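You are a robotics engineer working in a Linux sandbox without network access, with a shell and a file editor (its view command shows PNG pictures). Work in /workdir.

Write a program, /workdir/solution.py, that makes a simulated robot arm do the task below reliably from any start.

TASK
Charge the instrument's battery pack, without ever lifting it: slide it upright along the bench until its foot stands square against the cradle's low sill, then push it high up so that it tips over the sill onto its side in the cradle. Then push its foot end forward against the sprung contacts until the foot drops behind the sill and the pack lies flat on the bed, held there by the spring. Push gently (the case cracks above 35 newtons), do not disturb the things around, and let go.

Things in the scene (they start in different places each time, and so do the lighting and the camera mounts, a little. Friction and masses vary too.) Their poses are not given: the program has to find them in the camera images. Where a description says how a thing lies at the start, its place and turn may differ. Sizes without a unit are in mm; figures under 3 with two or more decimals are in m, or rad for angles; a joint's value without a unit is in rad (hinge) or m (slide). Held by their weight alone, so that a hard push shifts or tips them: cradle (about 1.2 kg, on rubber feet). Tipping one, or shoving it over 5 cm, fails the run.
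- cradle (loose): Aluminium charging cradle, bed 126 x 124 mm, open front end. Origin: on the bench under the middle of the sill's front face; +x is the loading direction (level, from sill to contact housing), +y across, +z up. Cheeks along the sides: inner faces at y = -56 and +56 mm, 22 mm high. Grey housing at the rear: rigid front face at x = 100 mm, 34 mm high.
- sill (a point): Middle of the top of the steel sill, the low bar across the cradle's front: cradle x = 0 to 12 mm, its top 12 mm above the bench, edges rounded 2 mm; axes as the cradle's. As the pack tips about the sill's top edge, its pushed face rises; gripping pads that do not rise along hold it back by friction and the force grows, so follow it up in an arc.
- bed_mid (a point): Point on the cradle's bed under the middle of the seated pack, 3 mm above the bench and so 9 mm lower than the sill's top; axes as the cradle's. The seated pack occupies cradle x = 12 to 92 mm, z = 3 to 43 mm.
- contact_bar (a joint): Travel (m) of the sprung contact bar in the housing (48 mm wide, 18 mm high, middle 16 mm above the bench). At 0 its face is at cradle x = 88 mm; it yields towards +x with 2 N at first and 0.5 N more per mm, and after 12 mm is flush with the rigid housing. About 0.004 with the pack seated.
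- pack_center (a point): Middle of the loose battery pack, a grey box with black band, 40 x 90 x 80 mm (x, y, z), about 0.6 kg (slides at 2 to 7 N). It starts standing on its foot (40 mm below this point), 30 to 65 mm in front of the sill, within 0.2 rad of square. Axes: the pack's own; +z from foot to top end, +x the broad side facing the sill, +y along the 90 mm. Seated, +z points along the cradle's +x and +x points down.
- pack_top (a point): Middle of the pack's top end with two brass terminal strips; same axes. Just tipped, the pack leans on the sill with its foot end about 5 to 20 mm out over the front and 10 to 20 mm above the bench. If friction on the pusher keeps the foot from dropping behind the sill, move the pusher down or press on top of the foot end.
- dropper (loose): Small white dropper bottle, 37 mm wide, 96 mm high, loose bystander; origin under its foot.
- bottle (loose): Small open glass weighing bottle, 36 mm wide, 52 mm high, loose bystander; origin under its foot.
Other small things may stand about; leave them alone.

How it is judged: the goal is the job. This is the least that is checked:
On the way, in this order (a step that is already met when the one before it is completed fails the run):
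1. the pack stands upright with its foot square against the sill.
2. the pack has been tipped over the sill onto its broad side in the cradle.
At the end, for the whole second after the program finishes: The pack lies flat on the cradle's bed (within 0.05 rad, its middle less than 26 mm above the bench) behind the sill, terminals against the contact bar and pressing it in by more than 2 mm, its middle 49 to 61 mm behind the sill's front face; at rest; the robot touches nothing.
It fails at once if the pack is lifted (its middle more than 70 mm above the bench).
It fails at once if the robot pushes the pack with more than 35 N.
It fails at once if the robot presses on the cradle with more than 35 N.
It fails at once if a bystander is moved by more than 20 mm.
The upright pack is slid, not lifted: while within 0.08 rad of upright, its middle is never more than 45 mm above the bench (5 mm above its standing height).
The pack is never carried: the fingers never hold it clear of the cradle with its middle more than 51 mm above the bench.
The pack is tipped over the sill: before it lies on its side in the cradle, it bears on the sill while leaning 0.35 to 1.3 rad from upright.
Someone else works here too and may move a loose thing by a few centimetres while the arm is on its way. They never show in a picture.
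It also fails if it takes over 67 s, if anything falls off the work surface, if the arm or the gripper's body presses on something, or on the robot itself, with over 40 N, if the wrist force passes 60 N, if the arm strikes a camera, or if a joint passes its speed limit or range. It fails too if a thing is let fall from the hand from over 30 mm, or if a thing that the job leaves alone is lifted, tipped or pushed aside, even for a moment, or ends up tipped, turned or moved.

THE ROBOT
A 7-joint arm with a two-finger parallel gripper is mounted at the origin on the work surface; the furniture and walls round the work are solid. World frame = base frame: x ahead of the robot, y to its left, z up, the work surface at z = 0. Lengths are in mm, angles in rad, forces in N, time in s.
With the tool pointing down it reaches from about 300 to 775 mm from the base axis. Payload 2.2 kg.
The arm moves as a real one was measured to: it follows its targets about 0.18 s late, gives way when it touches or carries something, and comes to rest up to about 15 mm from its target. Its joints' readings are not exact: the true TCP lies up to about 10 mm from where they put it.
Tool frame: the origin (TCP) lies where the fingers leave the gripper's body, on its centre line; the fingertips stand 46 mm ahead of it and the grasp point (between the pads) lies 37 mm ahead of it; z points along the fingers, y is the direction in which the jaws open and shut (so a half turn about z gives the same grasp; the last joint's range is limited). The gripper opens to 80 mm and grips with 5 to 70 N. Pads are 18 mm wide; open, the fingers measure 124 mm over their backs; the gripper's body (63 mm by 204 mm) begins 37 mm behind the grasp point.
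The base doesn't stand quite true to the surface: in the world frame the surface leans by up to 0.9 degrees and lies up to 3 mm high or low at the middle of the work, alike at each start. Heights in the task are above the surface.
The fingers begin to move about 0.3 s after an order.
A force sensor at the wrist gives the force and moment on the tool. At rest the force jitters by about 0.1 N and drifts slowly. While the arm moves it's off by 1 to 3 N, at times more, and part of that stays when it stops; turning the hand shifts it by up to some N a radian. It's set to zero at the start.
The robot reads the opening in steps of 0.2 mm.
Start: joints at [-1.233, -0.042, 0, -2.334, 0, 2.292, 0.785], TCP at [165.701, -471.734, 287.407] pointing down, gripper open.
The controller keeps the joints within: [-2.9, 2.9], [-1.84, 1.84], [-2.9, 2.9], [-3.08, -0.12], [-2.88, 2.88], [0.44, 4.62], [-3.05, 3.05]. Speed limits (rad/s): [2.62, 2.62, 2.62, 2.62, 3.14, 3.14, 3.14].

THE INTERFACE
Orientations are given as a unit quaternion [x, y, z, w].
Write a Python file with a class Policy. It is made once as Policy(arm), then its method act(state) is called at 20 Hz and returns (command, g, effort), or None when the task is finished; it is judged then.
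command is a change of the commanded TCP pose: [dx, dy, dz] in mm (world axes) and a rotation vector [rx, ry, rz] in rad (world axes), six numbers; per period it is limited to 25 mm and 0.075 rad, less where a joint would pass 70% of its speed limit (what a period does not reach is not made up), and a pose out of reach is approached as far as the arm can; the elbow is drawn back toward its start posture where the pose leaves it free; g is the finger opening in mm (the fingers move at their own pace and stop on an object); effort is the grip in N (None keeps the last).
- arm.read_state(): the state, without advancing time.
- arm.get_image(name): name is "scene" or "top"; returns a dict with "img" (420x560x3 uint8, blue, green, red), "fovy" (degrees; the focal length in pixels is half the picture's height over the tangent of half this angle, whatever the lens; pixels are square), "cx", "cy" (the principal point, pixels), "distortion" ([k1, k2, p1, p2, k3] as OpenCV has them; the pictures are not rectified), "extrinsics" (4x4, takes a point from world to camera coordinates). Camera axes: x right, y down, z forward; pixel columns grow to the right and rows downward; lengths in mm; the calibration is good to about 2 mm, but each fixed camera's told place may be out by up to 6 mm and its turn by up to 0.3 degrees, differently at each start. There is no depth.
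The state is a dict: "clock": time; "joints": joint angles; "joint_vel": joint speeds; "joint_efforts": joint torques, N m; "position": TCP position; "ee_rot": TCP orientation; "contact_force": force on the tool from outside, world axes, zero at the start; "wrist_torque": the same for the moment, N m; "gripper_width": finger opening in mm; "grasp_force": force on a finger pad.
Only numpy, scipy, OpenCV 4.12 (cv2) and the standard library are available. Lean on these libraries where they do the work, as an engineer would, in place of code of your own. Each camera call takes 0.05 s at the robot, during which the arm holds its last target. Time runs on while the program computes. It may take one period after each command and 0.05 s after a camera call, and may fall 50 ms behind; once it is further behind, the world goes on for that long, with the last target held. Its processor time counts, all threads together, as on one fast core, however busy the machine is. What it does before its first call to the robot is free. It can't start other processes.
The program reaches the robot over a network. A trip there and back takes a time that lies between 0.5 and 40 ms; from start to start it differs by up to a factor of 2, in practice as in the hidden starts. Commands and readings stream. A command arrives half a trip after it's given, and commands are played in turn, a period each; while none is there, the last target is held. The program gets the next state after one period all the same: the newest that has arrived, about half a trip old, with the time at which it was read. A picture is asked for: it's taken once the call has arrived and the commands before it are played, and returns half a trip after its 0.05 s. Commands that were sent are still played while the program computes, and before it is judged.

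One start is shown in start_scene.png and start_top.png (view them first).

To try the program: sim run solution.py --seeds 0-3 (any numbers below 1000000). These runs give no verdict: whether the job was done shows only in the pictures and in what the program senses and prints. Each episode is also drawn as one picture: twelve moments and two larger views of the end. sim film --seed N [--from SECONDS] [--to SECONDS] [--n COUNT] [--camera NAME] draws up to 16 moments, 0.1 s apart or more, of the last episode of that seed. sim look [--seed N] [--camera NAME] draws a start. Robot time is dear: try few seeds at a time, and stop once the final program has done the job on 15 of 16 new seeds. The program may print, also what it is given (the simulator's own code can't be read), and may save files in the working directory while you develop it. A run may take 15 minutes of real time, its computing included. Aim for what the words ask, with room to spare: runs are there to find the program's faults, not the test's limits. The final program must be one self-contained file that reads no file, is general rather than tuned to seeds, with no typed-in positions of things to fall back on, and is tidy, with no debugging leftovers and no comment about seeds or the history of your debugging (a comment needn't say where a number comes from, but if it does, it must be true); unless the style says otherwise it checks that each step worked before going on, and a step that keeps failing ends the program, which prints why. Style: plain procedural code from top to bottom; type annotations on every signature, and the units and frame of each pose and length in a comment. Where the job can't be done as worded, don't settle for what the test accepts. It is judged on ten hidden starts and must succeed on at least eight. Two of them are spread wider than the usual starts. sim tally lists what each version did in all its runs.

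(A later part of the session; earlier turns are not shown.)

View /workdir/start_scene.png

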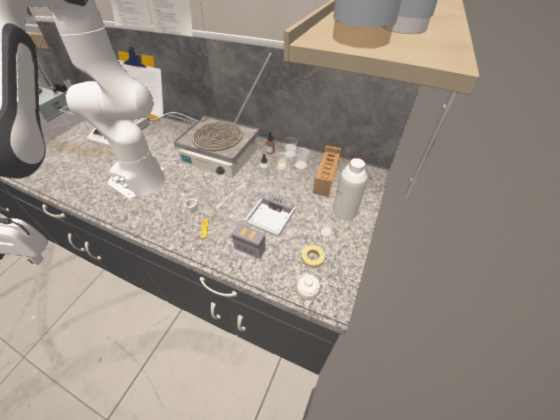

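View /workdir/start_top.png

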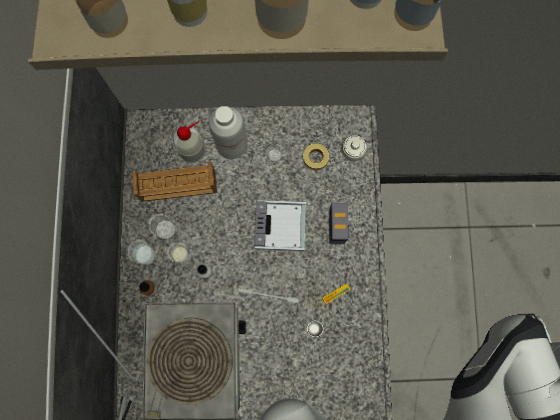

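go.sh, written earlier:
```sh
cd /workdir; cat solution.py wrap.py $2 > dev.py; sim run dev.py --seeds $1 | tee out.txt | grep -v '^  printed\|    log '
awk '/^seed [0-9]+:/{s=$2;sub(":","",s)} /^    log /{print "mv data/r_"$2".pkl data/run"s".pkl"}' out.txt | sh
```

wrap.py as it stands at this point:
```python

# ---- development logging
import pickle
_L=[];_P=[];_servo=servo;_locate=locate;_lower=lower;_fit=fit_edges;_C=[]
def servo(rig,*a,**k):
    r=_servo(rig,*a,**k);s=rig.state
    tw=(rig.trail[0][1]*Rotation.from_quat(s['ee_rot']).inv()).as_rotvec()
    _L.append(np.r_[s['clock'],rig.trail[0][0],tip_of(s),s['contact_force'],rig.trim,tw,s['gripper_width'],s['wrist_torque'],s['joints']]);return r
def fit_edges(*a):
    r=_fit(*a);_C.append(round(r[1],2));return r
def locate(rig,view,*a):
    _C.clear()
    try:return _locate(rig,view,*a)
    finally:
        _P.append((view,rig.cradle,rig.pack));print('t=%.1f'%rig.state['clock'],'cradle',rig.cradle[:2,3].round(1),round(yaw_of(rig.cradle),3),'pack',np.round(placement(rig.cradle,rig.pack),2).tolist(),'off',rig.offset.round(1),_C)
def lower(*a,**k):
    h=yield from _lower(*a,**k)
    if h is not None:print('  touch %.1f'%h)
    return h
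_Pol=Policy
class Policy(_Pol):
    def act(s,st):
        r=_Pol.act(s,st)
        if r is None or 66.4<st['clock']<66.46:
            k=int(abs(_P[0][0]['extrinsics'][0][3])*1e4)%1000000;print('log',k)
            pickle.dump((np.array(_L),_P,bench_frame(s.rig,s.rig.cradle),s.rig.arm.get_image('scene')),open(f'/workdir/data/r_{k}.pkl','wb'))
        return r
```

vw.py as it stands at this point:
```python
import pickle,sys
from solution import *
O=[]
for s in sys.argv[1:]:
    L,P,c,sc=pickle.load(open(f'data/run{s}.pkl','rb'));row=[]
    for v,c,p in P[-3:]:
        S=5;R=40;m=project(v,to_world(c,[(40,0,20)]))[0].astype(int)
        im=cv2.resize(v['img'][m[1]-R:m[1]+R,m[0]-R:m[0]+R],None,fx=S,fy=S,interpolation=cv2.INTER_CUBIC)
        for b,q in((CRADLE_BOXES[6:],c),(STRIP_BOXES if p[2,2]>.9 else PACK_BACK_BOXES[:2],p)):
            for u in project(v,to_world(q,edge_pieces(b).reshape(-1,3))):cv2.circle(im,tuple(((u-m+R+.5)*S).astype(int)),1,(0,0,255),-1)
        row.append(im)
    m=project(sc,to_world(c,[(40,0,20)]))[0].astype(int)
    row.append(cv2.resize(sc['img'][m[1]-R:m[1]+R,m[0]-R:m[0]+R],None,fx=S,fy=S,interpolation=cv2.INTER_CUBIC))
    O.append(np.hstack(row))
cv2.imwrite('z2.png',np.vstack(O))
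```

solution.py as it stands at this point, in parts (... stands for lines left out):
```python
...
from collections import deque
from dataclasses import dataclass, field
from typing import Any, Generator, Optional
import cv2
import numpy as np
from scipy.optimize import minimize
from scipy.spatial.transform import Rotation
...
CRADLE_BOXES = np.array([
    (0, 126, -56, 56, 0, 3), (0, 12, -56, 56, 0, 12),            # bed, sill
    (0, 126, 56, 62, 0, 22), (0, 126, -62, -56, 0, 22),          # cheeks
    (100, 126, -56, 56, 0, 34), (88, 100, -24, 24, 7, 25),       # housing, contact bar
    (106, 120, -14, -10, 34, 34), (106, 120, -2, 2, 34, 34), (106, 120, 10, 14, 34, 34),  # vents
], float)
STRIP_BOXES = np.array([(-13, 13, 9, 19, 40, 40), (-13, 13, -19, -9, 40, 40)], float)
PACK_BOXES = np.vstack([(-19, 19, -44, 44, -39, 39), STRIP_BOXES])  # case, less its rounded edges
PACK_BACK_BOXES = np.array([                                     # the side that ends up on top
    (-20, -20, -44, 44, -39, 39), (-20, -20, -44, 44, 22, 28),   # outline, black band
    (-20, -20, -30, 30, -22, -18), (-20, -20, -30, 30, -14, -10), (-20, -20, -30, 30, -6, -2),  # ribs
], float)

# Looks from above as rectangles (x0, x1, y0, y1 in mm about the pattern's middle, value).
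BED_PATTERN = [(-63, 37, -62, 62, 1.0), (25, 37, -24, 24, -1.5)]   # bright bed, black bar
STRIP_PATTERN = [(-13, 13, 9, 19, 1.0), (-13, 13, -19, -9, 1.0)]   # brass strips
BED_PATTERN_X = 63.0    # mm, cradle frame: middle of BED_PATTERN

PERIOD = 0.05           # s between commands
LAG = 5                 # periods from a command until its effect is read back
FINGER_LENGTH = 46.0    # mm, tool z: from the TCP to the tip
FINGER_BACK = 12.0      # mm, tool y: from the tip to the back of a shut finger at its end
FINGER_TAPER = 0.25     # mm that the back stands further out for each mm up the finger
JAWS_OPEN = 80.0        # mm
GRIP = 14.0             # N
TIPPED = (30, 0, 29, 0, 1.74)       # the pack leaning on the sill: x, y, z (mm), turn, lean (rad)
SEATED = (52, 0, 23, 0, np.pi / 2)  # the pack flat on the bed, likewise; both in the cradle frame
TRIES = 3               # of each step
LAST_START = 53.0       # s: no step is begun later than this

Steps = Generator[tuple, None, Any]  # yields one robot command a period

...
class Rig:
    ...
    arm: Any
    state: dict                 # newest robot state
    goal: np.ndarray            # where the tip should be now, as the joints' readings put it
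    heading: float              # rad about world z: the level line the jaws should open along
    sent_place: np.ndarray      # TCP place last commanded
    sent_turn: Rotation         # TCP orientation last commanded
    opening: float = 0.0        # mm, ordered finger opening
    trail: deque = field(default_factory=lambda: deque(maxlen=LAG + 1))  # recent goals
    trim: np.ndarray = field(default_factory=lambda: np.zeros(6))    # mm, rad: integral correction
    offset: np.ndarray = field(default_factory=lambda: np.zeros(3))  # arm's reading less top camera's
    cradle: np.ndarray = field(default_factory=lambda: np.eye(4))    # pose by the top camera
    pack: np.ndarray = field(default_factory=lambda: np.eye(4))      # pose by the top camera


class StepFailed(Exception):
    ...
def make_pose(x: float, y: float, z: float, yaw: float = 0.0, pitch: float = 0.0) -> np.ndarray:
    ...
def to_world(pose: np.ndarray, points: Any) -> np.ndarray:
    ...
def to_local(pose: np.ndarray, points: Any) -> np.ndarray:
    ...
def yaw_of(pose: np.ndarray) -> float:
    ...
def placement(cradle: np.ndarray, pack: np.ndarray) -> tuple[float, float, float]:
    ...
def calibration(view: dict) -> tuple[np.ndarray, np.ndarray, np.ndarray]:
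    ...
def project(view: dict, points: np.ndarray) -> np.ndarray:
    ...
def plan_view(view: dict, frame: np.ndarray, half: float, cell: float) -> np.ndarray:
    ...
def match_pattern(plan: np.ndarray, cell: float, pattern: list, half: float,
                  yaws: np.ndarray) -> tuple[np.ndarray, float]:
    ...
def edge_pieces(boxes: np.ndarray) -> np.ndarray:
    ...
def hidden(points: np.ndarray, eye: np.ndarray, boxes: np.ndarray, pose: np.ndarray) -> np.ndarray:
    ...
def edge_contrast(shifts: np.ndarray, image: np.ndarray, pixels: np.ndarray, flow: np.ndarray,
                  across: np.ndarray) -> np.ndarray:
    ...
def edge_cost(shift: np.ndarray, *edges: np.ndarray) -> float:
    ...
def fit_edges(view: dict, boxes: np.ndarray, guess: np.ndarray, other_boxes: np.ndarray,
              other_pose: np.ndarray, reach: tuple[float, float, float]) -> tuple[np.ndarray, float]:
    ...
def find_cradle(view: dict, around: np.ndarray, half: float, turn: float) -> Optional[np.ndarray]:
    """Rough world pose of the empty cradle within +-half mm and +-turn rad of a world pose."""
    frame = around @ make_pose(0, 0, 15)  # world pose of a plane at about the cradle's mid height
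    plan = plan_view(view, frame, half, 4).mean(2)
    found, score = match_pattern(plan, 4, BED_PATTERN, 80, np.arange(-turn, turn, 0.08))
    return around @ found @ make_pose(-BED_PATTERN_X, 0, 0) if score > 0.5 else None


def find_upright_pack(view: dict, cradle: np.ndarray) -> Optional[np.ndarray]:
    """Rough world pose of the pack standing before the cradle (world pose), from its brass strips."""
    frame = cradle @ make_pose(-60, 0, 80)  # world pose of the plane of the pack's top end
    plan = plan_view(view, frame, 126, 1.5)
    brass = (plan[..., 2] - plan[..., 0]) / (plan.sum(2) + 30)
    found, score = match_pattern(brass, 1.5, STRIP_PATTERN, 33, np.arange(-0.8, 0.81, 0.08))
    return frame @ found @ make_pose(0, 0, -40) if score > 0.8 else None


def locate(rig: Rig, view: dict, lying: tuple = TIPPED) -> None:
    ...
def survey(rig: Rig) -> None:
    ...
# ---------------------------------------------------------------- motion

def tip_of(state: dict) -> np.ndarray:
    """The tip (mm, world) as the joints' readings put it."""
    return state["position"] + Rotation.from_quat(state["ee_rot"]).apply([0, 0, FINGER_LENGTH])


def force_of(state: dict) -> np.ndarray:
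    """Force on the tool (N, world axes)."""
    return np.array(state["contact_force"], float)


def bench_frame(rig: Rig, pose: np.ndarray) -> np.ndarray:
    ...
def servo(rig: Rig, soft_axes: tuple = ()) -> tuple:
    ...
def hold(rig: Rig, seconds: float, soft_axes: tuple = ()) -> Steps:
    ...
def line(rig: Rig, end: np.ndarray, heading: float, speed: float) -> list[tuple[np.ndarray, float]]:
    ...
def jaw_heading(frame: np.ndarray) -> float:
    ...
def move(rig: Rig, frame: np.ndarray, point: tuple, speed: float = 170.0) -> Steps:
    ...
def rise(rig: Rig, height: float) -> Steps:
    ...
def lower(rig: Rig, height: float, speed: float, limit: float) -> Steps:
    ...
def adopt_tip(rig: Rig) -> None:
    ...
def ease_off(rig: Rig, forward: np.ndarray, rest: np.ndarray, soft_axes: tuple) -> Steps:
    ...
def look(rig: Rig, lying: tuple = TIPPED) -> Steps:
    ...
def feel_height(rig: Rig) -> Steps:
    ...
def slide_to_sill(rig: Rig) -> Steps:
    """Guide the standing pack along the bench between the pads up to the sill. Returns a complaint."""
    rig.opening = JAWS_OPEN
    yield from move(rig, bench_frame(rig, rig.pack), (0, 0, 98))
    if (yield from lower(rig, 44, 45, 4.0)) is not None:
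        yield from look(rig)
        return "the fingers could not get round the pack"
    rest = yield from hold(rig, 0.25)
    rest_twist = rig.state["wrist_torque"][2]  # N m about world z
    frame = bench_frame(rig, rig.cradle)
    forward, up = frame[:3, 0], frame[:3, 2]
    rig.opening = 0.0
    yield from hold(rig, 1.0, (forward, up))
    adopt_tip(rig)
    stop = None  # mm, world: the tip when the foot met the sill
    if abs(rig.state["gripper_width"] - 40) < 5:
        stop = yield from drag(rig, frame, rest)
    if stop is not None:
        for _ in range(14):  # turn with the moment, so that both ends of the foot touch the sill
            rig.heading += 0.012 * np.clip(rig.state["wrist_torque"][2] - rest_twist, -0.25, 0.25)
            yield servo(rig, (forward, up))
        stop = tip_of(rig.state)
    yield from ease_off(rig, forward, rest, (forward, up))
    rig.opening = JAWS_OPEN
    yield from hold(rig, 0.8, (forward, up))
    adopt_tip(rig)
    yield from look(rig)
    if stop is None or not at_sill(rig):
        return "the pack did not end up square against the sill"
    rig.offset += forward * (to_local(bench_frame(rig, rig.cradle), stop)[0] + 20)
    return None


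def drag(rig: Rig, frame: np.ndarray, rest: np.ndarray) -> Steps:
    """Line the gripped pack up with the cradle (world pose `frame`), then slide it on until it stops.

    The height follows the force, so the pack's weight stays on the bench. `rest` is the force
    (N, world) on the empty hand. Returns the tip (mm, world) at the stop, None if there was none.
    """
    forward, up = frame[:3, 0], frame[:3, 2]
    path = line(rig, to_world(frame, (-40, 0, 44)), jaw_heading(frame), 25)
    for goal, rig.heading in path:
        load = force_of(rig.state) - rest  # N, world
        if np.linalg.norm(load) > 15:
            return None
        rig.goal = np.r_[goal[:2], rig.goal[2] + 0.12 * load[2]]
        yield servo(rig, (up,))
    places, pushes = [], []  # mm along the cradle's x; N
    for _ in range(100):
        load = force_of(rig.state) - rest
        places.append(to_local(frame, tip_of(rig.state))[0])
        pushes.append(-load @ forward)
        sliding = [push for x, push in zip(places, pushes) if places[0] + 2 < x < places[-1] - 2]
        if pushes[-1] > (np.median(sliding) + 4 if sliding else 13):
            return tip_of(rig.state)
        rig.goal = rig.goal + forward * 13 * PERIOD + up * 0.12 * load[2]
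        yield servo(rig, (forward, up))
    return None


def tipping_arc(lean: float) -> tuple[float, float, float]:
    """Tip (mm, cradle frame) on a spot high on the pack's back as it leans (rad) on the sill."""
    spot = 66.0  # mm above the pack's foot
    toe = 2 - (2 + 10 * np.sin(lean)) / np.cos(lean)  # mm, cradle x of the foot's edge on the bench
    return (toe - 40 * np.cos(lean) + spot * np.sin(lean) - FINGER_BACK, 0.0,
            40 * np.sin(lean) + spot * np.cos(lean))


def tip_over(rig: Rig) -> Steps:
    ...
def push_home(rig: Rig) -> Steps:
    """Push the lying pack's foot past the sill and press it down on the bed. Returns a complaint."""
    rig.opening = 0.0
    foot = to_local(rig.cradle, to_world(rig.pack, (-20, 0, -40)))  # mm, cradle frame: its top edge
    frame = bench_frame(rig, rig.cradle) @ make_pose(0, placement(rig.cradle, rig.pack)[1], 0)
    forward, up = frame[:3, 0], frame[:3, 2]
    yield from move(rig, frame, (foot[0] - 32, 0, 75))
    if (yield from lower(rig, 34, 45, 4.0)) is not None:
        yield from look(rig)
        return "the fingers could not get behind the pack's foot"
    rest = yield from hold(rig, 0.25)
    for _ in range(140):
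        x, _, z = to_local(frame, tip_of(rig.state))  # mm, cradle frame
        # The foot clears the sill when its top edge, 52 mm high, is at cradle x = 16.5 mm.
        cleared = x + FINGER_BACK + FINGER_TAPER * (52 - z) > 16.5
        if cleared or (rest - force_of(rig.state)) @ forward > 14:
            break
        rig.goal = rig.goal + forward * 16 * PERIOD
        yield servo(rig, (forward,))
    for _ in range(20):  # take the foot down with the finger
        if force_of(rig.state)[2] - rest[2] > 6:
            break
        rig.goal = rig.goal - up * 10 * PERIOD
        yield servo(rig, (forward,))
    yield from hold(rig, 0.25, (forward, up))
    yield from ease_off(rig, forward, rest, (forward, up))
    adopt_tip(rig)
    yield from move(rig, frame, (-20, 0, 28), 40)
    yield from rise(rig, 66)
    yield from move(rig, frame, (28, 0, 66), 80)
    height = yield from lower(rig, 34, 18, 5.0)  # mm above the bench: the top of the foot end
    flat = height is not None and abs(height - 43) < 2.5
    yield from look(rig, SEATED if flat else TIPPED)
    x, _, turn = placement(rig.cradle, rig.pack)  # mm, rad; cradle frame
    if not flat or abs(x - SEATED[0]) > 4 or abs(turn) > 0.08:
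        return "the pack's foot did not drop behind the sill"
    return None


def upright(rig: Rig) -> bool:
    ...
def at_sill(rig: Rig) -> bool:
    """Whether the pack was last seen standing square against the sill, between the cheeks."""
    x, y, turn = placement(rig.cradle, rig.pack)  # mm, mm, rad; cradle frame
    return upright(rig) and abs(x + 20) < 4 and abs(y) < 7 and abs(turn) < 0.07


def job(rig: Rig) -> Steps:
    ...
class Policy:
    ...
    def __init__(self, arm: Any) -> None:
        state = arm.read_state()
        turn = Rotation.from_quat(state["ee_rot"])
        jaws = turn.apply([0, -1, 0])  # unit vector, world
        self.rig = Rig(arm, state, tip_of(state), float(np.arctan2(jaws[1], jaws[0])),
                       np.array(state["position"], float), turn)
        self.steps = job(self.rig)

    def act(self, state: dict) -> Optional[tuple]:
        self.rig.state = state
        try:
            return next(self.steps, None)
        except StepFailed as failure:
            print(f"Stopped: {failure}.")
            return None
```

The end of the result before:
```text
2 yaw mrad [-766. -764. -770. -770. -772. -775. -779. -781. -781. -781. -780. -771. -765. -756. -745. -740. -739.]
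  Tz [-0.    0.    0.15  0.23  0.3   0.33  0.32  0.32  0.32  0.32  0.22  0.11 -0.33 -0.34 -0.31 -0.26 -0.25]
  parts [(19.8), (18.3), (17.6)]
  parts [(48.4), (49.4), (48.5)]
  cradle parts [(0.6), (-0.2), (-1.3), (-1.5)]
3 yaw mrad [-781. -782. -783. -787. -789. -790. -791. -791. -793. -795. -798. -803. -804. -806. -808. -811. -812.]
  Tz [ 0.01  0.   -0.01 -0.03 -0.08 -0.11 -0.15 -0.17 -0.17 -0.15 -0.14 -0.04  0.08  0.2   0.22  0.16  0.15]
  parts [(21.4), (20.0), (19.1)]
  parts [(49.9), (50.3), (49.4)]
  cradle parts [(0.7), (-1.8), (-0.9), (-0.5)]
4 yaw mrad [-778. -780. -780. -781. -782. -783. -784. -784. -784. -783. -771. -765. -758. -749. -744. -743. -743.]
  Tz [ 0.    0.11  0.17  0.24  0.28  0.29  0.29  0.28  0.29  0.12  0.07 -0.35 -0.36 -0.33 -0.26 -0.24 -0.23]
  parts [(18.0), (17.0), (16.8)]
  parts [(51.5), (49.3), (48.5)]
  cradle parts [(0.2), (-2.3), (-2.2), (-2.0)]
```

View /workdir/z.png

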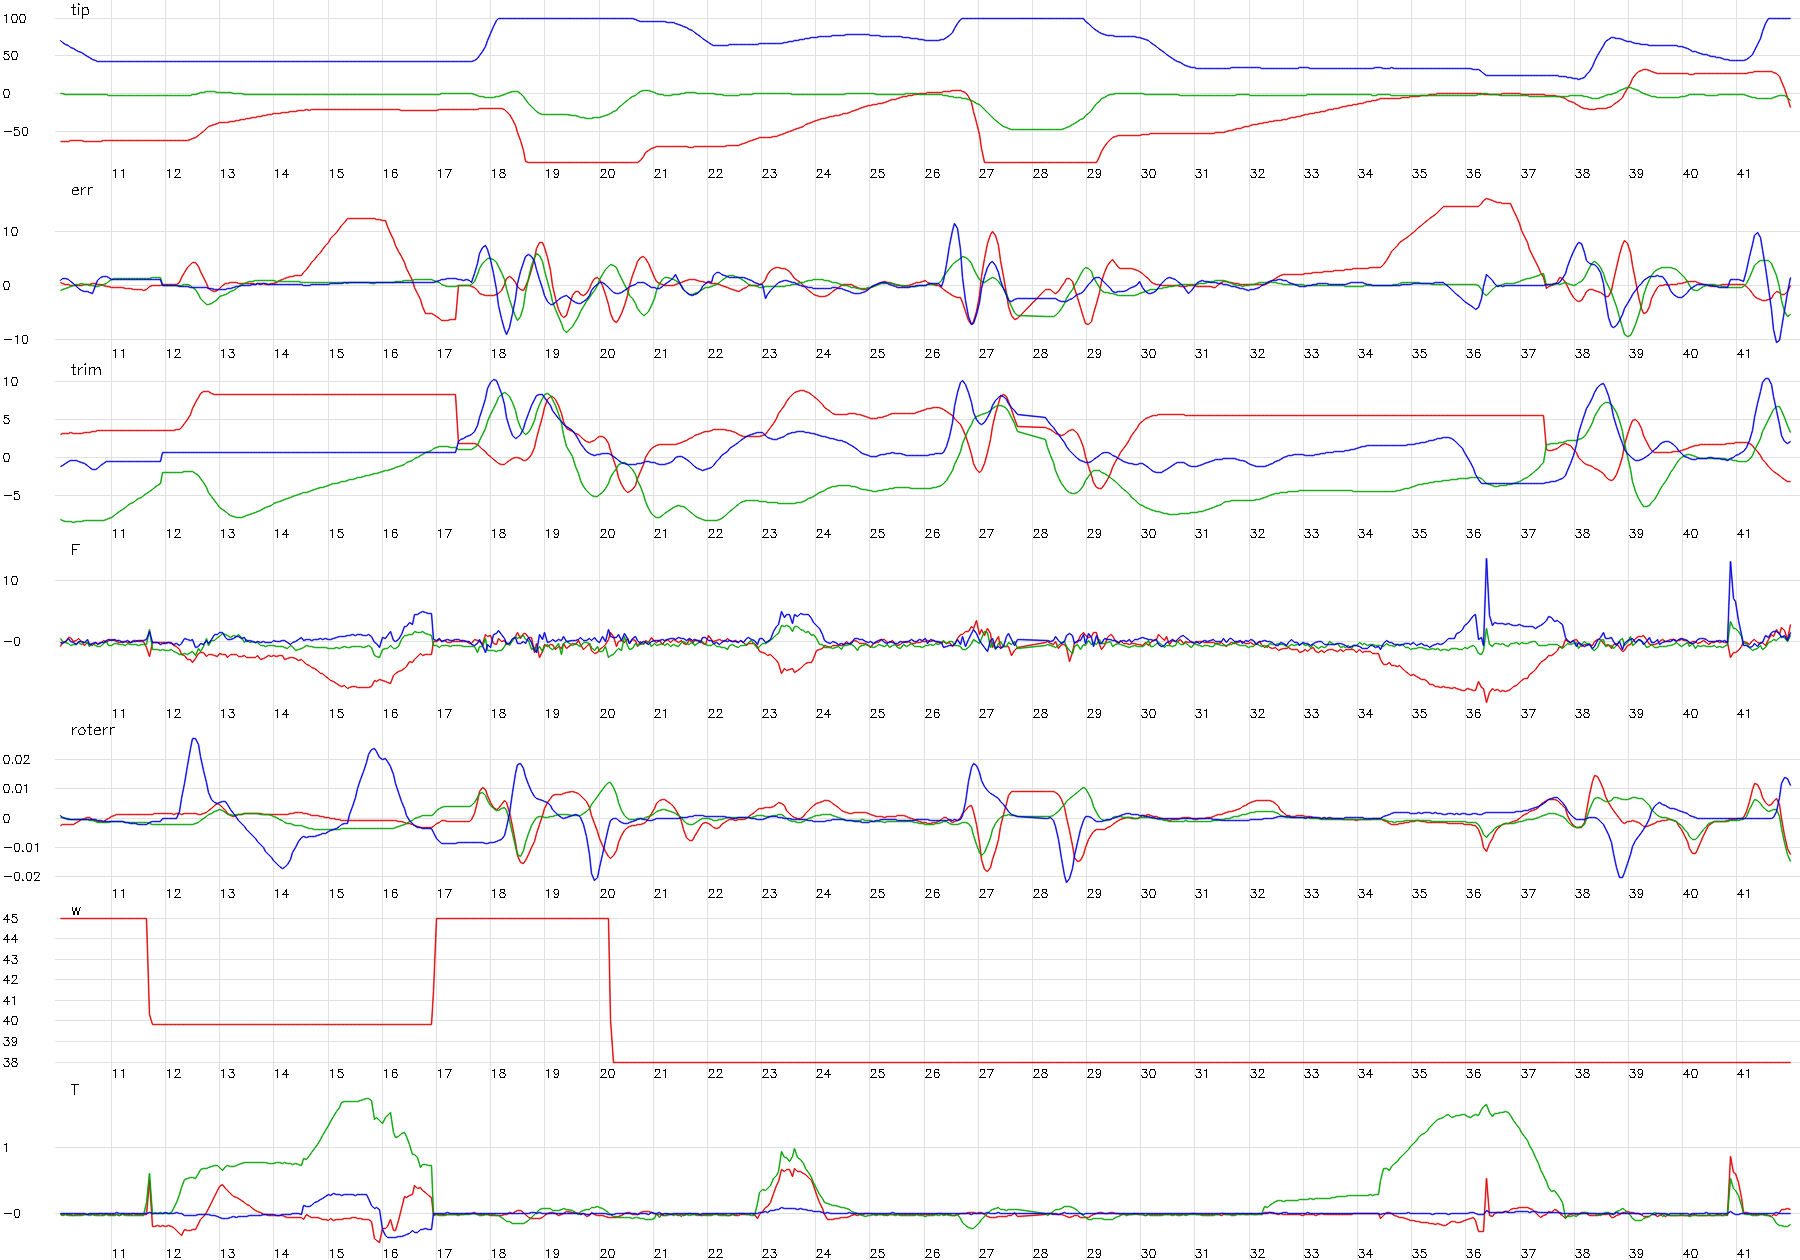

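```bash
cd /workdir; cat > ed.py <<'E'
s=open('solution.py').read()
def rep(a,b):
    global s
    assert s.count(a)==1,a
    s=s.replace(a,b);open('solution.py','w').write(s)
def between(a,b,new):
    global s
    i=s.index(a);j=s.index(b,i);s=s[:i]+new+s[j:];open('solution.py','w').write(s)
E
python3 - <<'E'
from ed import *
rep('44, 22, 28)','44, 21, 27)');rep('-22, -18)','-23, -19)');rep('30, -14, -10)','30, -15, -11)');rep('-6, -2)','-7, -3)')
rep('GRIP = 14.0','GRIP = 12.0');rep('TIPPED = (30, 0, 29, 0, 1.74)','TIPPED = (28, 0, 29, 0, 1.75)')
rep('make_pose(-60, 0, 80)','make_pose(-70, 0, 80)');rep('frame, 126, 1.5','frame, 135, 1.5')
between('        for _ in range(14):','        stop = tip_of','        yield from square_up(rig, rest_twist, (forward, up))\n')
rep('def tipping_arc','''def square_up(rig: Rig, rest_twist: float, soft_axes: tuple) -> Steps:
    """Turn the gripped pack with the sill's moment until both ends of its foot touch the sill.

    `rest_twist` is the moment on the empty hand (N m about world z).
    """
    sense = np.sign(rig.state["wrist_torque"][2] - rest_twist)
    for _ in range(30):
        if sense * (rig.state["wrist_torque"][2] - rest_twist) < 0.1:
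            break
        rig.heading += sense * 0.03 * PERIOD
        yield servo(rig, soft_axes)
    rig.heading = heading_of(rig.state)
    rig.trim[5] = 0.0
    rig.trail.clear()


def tipping_arc''')
rep('def force_of','''def heading_of(state: dict) -> float:
    """The line the jaws open along (rad about world z) as the joints' readings put it."""
    jaws = Rotation.from_quat(state["ee_rot"]).apply([0, -1, 0])  # unit vector, world
    return float(np.arctan2(jaws[1], jaws[0]))


def force_of''')
between('        turn = Rotation.from_quat(state["ee_rot"])\n','        self.steps','''        self.rig = Rig(arm, state, tip_of(state), heading_of(state),
                       np.array(state["position"], float), Rotation.from_quat(state["ee_rot"]))
''')
rep('lower(rig, 34, 45, 4.0)','lower(rig, 36, 45, 4.0)');rep('(-20, 0, 28)','(-20, 0, 30)');rep('SEATED[0]) > 4','SEATED[0]) > 5')
rep('abs(x + 20) < 4 ','abs(x + 20) < 5 ')
w=open('wrap.py').read().replace("s['joints']]","s['joints'],s['grasp_force']]");open('wrap.py','w').write(w)
E
cat > v5.py <<'E'
import pickle
from solution import *
for s in (1,2,3,4):
    L,P,c,sc=pickle.load(open(f'data/run{s}.pkl','rb'));v=P[-1][0]
    plan=plan_view(v,make_pose(520,40,80,1.5),300,1.5);b=(plan[...,2]-plan[...,0])/(plan.sum(2)+30)
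    f,sc=match_pattern(b,1.5,STRIP_PATTERN,33,np.arange(-1.5,1.5,.08));print('false strips',round(sc,2),f[:2,3])
for s in range(12):
    v=pickle.load(open(f'data/s{s}.pkl','rb'))['top'];pl=plan_view(v,make_pose(540,40,15),380,4).mean(2)
    f,a=match_pattern(pl,4,BED_PATTERN,80,np.arange(-3.14,3.14,.08));i,j=((f[:2,3]+380)/4).astype(int);pl[j-18:j+18,i-18:i+18]=np.median(pl)+np.random.randn(36,36)*10
    g,b=match_pattern(pl,4,BED_PATTERN,80,np.arange(-3.14,3.14,.08))
    plan=plan_view(v,make_pose(520,40,80,1.5),300,1.5);_,sc=match_pattern((plan[...,2]-plan[...,0])/(plan.sum(2)+30),1.5,STRIP_PATTERN,33,np.arange(-.8,.8,.08))
    print('cradle',round(a,2),'runner-up',round(b,2),g[:2,3],'strips',round(sc,2))
E
python3 v5.py; sh go.sh 5-8 | grep -v drawn
```

```text
false strips 0.53 [238.5 108. ]
false strips 0.51 [237.   97.5]
false strips 0.52 [-139.5  184.5]
false strips 0.57 [-130.5  198. ]
cradle 0.86 runner-up 0.62 [272. 164.] strips 0.94
cradle 0.82 runner-up 0.6 [264. 132.] strips 0.96
cradle 0.83 runner-up 0.65 [272. 172.] strips 0.94
cradle 0.84 runner-up 0.62 [268. 160.] strips 0.95
cradle 0.82 runner-up 0.62 [260. 164.] strips 0.95
cradle 0.76 runner-up 0.64 [268. 124.] strips 0.91
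cradle 0.82 runner-up 0.62 [268. 164.] strips 0.96
cradle 0.78 runner-up 0.64 [264. 116.] strips 0.95
cradle 0.87 runner-up 0.63 [268. 160.] strips 0.92
cradle 0.76 runner-up 0.62 [276. 164.] strips 0.95
cradle 0.85 runner-up 0.61 [268. 128.] strips 0.95
cradle 0.82 runner-up 0.62 [260. 172.] strips 0.94
seed 5: ran (45.58 s, 0.82 s of it while the program computed)
  peaks (forces smoothed over 0.04 s; joint_speed as a share of its limit): {'wrist_N': 7.97, 'joint_speed': 0.32}
    t=0.0 cradle [548.9  80.9] 1.294 pack [-84.68, -1.16, -0.18] off [0. 0. 0.] [2.12, 2.03]
    t=2.5 cradle [548.9  80.9] 1.293 pack [-84.73, -1.13, -0.18] off [-0.3 -1.   0. ] [2.1, 2.07]
      touch 81.9
    t=7.5 cradle [548.8  80.9] 1.294 pack [-84.52, -1.3, -0.18] off [-0.3 -1.   1.9] [2.11, 2.08]
    t=20.6 cradle [547.9  79.9] 1.285 pack [-20.26, -0.4, 0.01] off [-0.3 -1.   1.9] [2.11, 2.16]
    t=29.1 cradle [548.4  80.3] 1.29 pack [20.83, -1.56, 0.01] off [-0.9 -3.4  1.9] [2.07, 2.24]
      touch 43.9
    t=43.7 cradle [548.7  80.7] 1.292 pack [50.33, -2.32, 0.0] off [-0.9 -3.4  1.9] [1.83, 2.06]
    Done: the pack lies flat behind the sill.
seed 6: ran (43.18 s, 0.94 s of it while the program computed)
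  peaks (forces smoothed over 0.04 s; joint_speed as a share of its limit): {'wrist_N': 8.58, 'joint_speed': 0.28}
    t=0.0 cradle [510.8  36.1] 1.369 pack [-51.29, 1.47, -0.07] off [0. 0. 0.] [2.24, 2.2]
    t=2.3 cradle [510.9  36.1] 1.37 pack [-51.3, 1.57, -0.06] off [0.8 1.7 0. ] [2.2, 2.18]
      touch 81.6
    t=7.3 cradle [510.9  36.1] 1.369 pack [-51.44, 1.23, -0.08] off [0.8 1.7 1.6] [2.2, 2.19]
    t=18.6 cradle [511.1  35.4] 1.367 pack [-20.0, 0.9, -0.01] off [0.8 1.7 1.6] [2.18, 2.24]
    t=26.9 cradle [510.9  35.3] 1.365 pack [24.38, -0.74, -0.0] off [-0.2 -3.2  1.6] [2.07, 2.07]
      touch 43.7
    t=41.3 cradle [510.9  36.2] 1.364 pack [50.74, -2.42, 0.0] off [-0.2 -3.2  1.6] [1.84, 1.84]
    Done: the pack lies flat behind the sill.
seed 7: ran (43.84 s, 0.55 s of it while the program computed)
  peaks (forces smoothed over 0.04 s; joint_speed as a share of its limit): {'wrist_N': 7.01, 'joint_speed': 0.25}
    t=0.0 cradle [572.8 -14. ] 1.534 pack [-82.95, -3.09, -0.01] off [0. 0. 0.] [2.34, 2.28]
    t=2.3 cradle [572.8 -12.9] 1.533 pack [-84.07, -3.15, -0.01] off [0.2 0.8 0. ] [2.25, 2.3]
      touch 82.6
    t=7.2 cradle [572.8 -14. ] 1.531 pack [-82.89, -3.39, -0.01] off [0.2 0.8 2.6] [2.32, 2.27]
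    t=19.8 cradle [572.9 -13. ] 1.533 pack [-20.81, 1.58, 0.01] off [0.2 0.8 2.6] [2.28, 2.28]
    t=28.2 cradle [572.8 -14.2] 1.535 pack [23.3, 3.55, -0.01] off [-0.1 -6.2  2.6] [2.24, 2.04]
      touch 43.4
    t=42.2 cradle [572.9 -12.3] 1.53 pack [49.87, 4.86, -0.0] off [-0.1 -6.2  2.6] [1.72, 1.91]
    Done: the pack lies flat behind the sill.
seed 8: ran (42.73 s, 0.68 s of it while the program computed)
  peaks (forces smoothed over 0.04 s; joint_speed as a share of its limit): {'wrist_N': 9.16, 'joint_speed': 0.29}
    t=0.0 cradle [481.   53.1] 1.661 pack [-54.54, 1.46, -0.06] off [0. 0. 0.] [2.38, 2.09]
    t=2.4 cradle [480.7  53.2] 1.656 pack [-54.7, 0.82, -0.05] off [ 3.  -0.9  0. ] [2.42, 2.09]
      touch 81.5
    t=7.4 cradle [479.5  53.5] 1.656 pack [-55.07, -0.39, -0.05] off [ 3.  -0.9  1.5] [2.38, 2.09]
    t=18.3 cradle [479.5  53.6] 1.656 pack [-20.77, 2.21, 0.0] off [ 3.  -0.9  1.5] [2.37, 2.09]
    t=26.6 cradle [480.7  52.7] 1.657 pack [20.65, 4.33, -0.01] off [ 3.1 -1.6  1.5] [2.13, 2.17]
      touch 43.3
    t=41.1 cradle [480.8  52.5] 1.655 pack [51.47, 5.25, -0.01] off [ 3.1 -1.6  1.5] [1.69, 1.98]
    Done: the pack lies flat behind the sill.
4 run
```

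```bash
cd /workdir; cat > st.py <<'E'
import pickle,sys
from solution import *
O=[]
for s in sys.argv[1:]:
    L,P,c,sc=pickle.load(open(f'data/run{s}.pkl','rb'));R=c[:3,:3];t=L[:,0];X=to_local(c,L[:,4:7]);F=L[:,7:10]@R;T=L[:,20:23]@R
    g=np.where((abs(L[:,19]-39.9)<2)&(L[:,30]>3))[0];f=F[g]-F[g[0]-12:g[0]-4].mean(0);sl=(X[g,0]>-32)&(X[g,0]<-24)
    k=np.where((t>t[g[-1]]+8)&(X[:,2]<39))[0];k=k[k<=k[np.argmax(T[k,1])]];j=k[np.argmax(T[k,1]-T[k-2,1]-1e3*(X[k,0]<-16)-1e3*(X[k,0]>-2))]
    kk=np.arange(k[0],k[-1]+60)
    print(s,'slide %.1fN peak %.1f Fz %.1f..%.1f dz %.1f..%.1f pad %.1f w %.1f | bar at %.1f, max %.1f, push %.1fN, low z %.1f'%(-np.median(f[sl,0]),-f[:,0].min(),f[:,2].min(),f[:,2].max(),(X[g,2]-X[g[0],2]).min(),(X[g,2]-X[g[0],2]).max(),L[g,30].max(),L[g[3:-2],19].max(),X[j,0]+12+.25*(52-X[j,2]),X[k,0].max()+16,F[k[:8],0].mean()-F[k,0].min(),X[kk,2].min()))
    a,b=[p[0]['img'][95:345,125:385] for p in(P[0],P[-1])];O.append(cv2.resize(np.clip(cv2.absdiff(a,b)*3.+b*.25,0,255).astype(np.uint8),None,fx=1.5,fy=1.5))
while len(O)%4:O.append(O[0]*0)
cv2.imwrite('z.png',np.vstack([np.hstack(O[i:i+4]) for i in range(0,len(O),4)]))
E
python3 st.py 5 6 7 8
```

View /workdir/z.png

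```text
5 slide 2.1N peak 6.8 Fz -1.3..5.2 dz -0.0..0.3 pad 12.0 w 40.1 | bar at 9.7, max 17.5, push 8.1N, low z 23.6
6 slide 1.3N peak 5.9 Fz -1.4..5.9 dz -0.0..0.2 pad 12.0 w 39.8 | bar at 10.0, max 17.4, push 7.2N, low z 24.6
7 slide 1.7N peak 6.4 Fz -2.9..3.5 dz -0.1..0.0 pad 12.0 w 40.1 | bar at 10.0, max 16.0, push 6.3N, low z 26.5
8 slide 1.9N peak 6.7 Fz -1.1..3.7 dz -0.1..0.0 pad 12.0 w 40.1 | bar at 12.1, max 18.5, push 7.5N, low z 26.5
```

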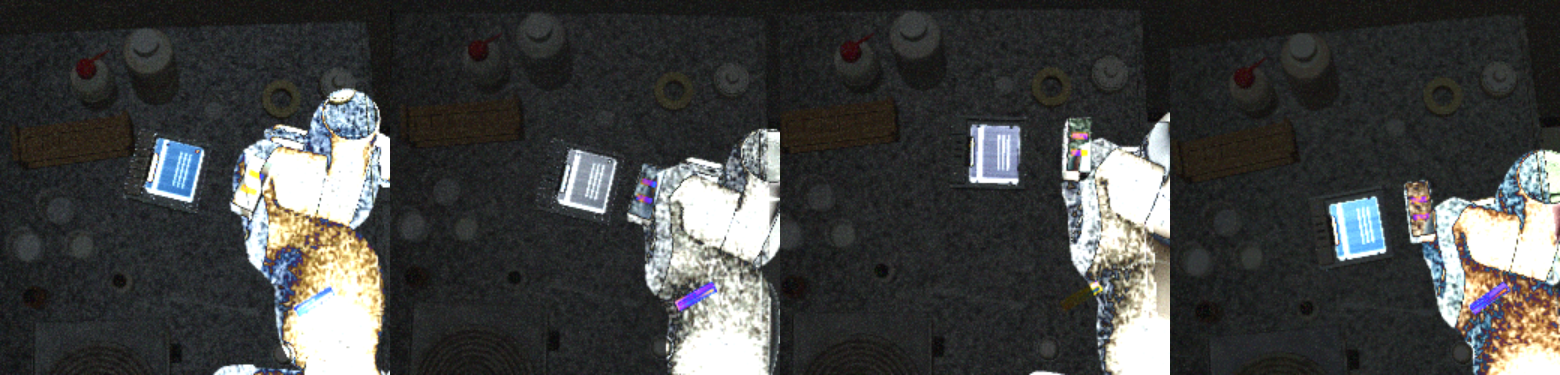

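```bash
cd /workdir; python3 - <<'E'
from ed import *
between('    path = line(rig, to_world(frame, (-40','def square_up','''    path = line(rig, to_world(frame, (-38, 0, 44)), jaw_heading(frame), 20)
    lined_up, heading = path[-1]  # mm, rad; world
    path += [(lined_up + forward * 13 * PERIOD * count, heading) for count in range(1, 100)]
    places, pushes = [], []  # mm along the cradle's x; N
    for goal, rig.heading in path:
        load = force_of(rig.state) - rest  # N, world
        places.append(to_local(frame, tip_of(rig.state))[0])
        pushes.append(np.linalg.norm(load[:2]))
        sliding = [push for x, push in zip(places, pushes)
                   if max(min(places) + 2, places[-1] - 10) < x < places[-1] - 2]
        if -load @ forward > (np.median(sliding) + 3.3 if sliding else 11):
            return True
        if places[-1] > -6 or np.linalg.norm(load) > 18:
            break
        rig.goal = np.r_[goal[:2], rig.goal[2] + 0.12 * load[2]]
        yield servo(rig, (forward, up))
    return False


''')
rep("Returns the tip (mm, world) at the stop, None if there was none.","Returns whether the push rose above that of free sliding.")
between('    if abs(rig.state["gripper_width"] - 40) < 5:','        yield from square_up','    if abs(rig.state["gripper_width"] - 40) < 5 and (yield from drag(rig, frame, rest)):\n')
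rep('''    plan = plan_view(view, frame, half, 4).mean(2)
''','''    plan = plan_view(view, frame, half, 4).mean(2)
    base = to_local(frame, np.zeros(3))  # mm, plan frame
    y, x = np.indices(plan.shape) * 4 - half  # mm, plan frame
    plan[np.hypot(x - base[0], y - base[1]) > REACH] = np.median(plan)
''')
rep('JAWS_OPEN = ','REACH = 775.0           # mm from the base axis\nJAWS_OPEN = ')
rep('''    trail: deque''','''    push_depth: float = 16.5    # mm, cradle x of the foot's top edge when the foot clears the sill
    trail: deque''')
between('        # The foot clears the sill when','            break','''        edge = x + FINGER_BACK + FINGER_TAPER * (52 - z)  # mm, cradle x of the foot's top edge
        if edge > rig.push_depth or (rest - force_of(rig.state)) @ forward > 14:
''')
rep('''        return "the pack's foot did not drop''','''        rig.push_depth += 3
        return "the pack's foot did not drop''')
E
cat > v5.py <<'E'
import pickle,solution
from solution import *
m=match_pattern
def mp(pl,*a):
    f,s=m(pl,*a);i,j=((f[:2,3]+380)/4).astype(int);pl[j-18:j+18,i-18:i+18]=np.median(pl)+np.random.randn(36,36)*10
    g,b=m(pl,*a);print(round(s,2),round(b,2),g[:2,3],end=' | ');return f,s
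solution.match_pattern=mp
for s in range(12):find_cradle(pickle.load(open(f'data/s{s}.pkl','rb'))['top'],make_pose(540,40,0),380,np.pi)
E
python3 v5.py
mk(){ cat > inj.py <<E
_loc2=locate
def locate(rig,view,*a):
    _loc2(rig,view,*a)
    for n,what,d in $1:
        if len(_P)==n: setattr(rig,what,getattr(rig,what)@make_pose(*d));print('  injected',what,d)
E
}
echo; mk "[(2,'pack',(-28,10,0)),(3,'cradle',(25,10,0))]"; sh go.sh 11 inj.py | grep -v drawn
mk "[(3,'pack',(27,0,0)),(4,'pack',(0,28,0))]"; sh go.sh 10 inj.py | grep -v drawn
```

```text
0.86 0.56 [-220.  300.] | 0.82 0.49 [ 188. -236.] | 0.83 0.54 [-216.  300.] | 0.84 0.58 [-228.  300.] | 0.82 0.51 [ 188. -236.] | 0.76 0.51 [-220.  300.] | 0.82 0.53 [-224.  300.] | 0.78 0.53 [-228.  300.] | 0.87 0.54 [-224.  300.] | 0.76 0.52 [-216.  300.] | 0.85 0.52 [-220.  300.] | 0.82 0.51 [-232.  300.] | 
seed 11: ran (50.27 s, 1.05 s of it while the program computed)
  peaks (forces smoothed over 0.04 s; joint_speed as a share of its limit): {'wrist_N': 9.29, 'joint_speed': 0.35}
    t=0.0 cradle [500.4  26.8] 1.124 pack [-81.35, 3.84, -0.15] off [0. 0. 0.] [2.23, 2.27]
    t=2.1 cradle [500.4  26.9] 1.121 pack [-81.47, 3.46, -0.15] off [ 1.7 -1.3  0. ] [2.19, 2.24]
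      injected pack (-28, 10, 0)
      touch 80.8
    t=6.9 cradle [500.3  26.9] 1.12 pack [-81.4, 3.05, -0.15] off [ 1.7 -1.3  0.8] [2.21, 2.27]
      injected cradle (25, 10, 0)
    feel_height: the fingers did not meet the pack's top where it was seen
      touch 80.5
    t=12.2 cradle [500.3  27. ] 1.12 pack [-81.51, 3.07, -0.15] off [ 1.7 -1.3  1.4] [2.2, 2.26]
    t=25.1 cradle [500.1  26.3] 1.122 pack [-20.93, 1.86, -0.01] off [ 1.7 -1.3  1.4] [2.03, 2.11]
    t=33.5 cradle [501.4  27. ] 1.129 pack [20.02, 0.88, -0.0] off [ 2.3 -0.   1.4] [2.05, 2.14]
      touch 43.8
    t=48.3 cradle [501.7  27.3] 1.129 pack [49.11, 0.37, -0.0] off [ 2.3 -0.   1.4] [1.92, 1.88]
    Done: the pack lies flat behind the sill.
1 run
seed 10: ran (19.85 s, 0.07 s of it while the program computed)
  peaks (forces smoothed over 0.04 s; joint_speed as a share of its limit): {'wrist_N': 7.84, 'joint_speed': 0.24}
    t=0.0 cradle [519.6 -66.3] 1.221 pack [-67.57, -0.03, 0.12] off [0. 0. 0.] [2.29, 2.31]
    t=1.9 cradle [518.1 -65.4] 1.197 pack [-67.86, -3.42, 0.14] off [0.7 1.4 0. ] [2.25, 2.28]
      touch 81.7
    t=6.9 cradle [518.2 -66.2] 1.201 pack [-67.16, -2.77, 0.14] off [0.7 1.4 1.7] [2.28, 2.28]
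      injected pack (27, 0, 0)
    feel_height: the fingers did not meet the pack's top where it was seen
    t=13.6 cradle [518.3 -66.3] 1.202 pack [-67.18, -2.62, 0.14] off [0.7 1.4 1.7] [2.28, 2.28]
      injected pack (0, 28, 0)
    feel_height: the fingers did not meet the pack's top where it was seen
      touch 79.9
    t=18.4 cradle [518.3 -66.2] 1.203 pack [-67.27, -2.55, 0.14] off [0.7 1.4 1.6] [2.27, 2.3]
    feel_height: the fingers did not meet the pack's top where it was seen
    Stopped: feel_height failed 3 times: the fingers did not meet the pack's top where it was seen.
1 run
```

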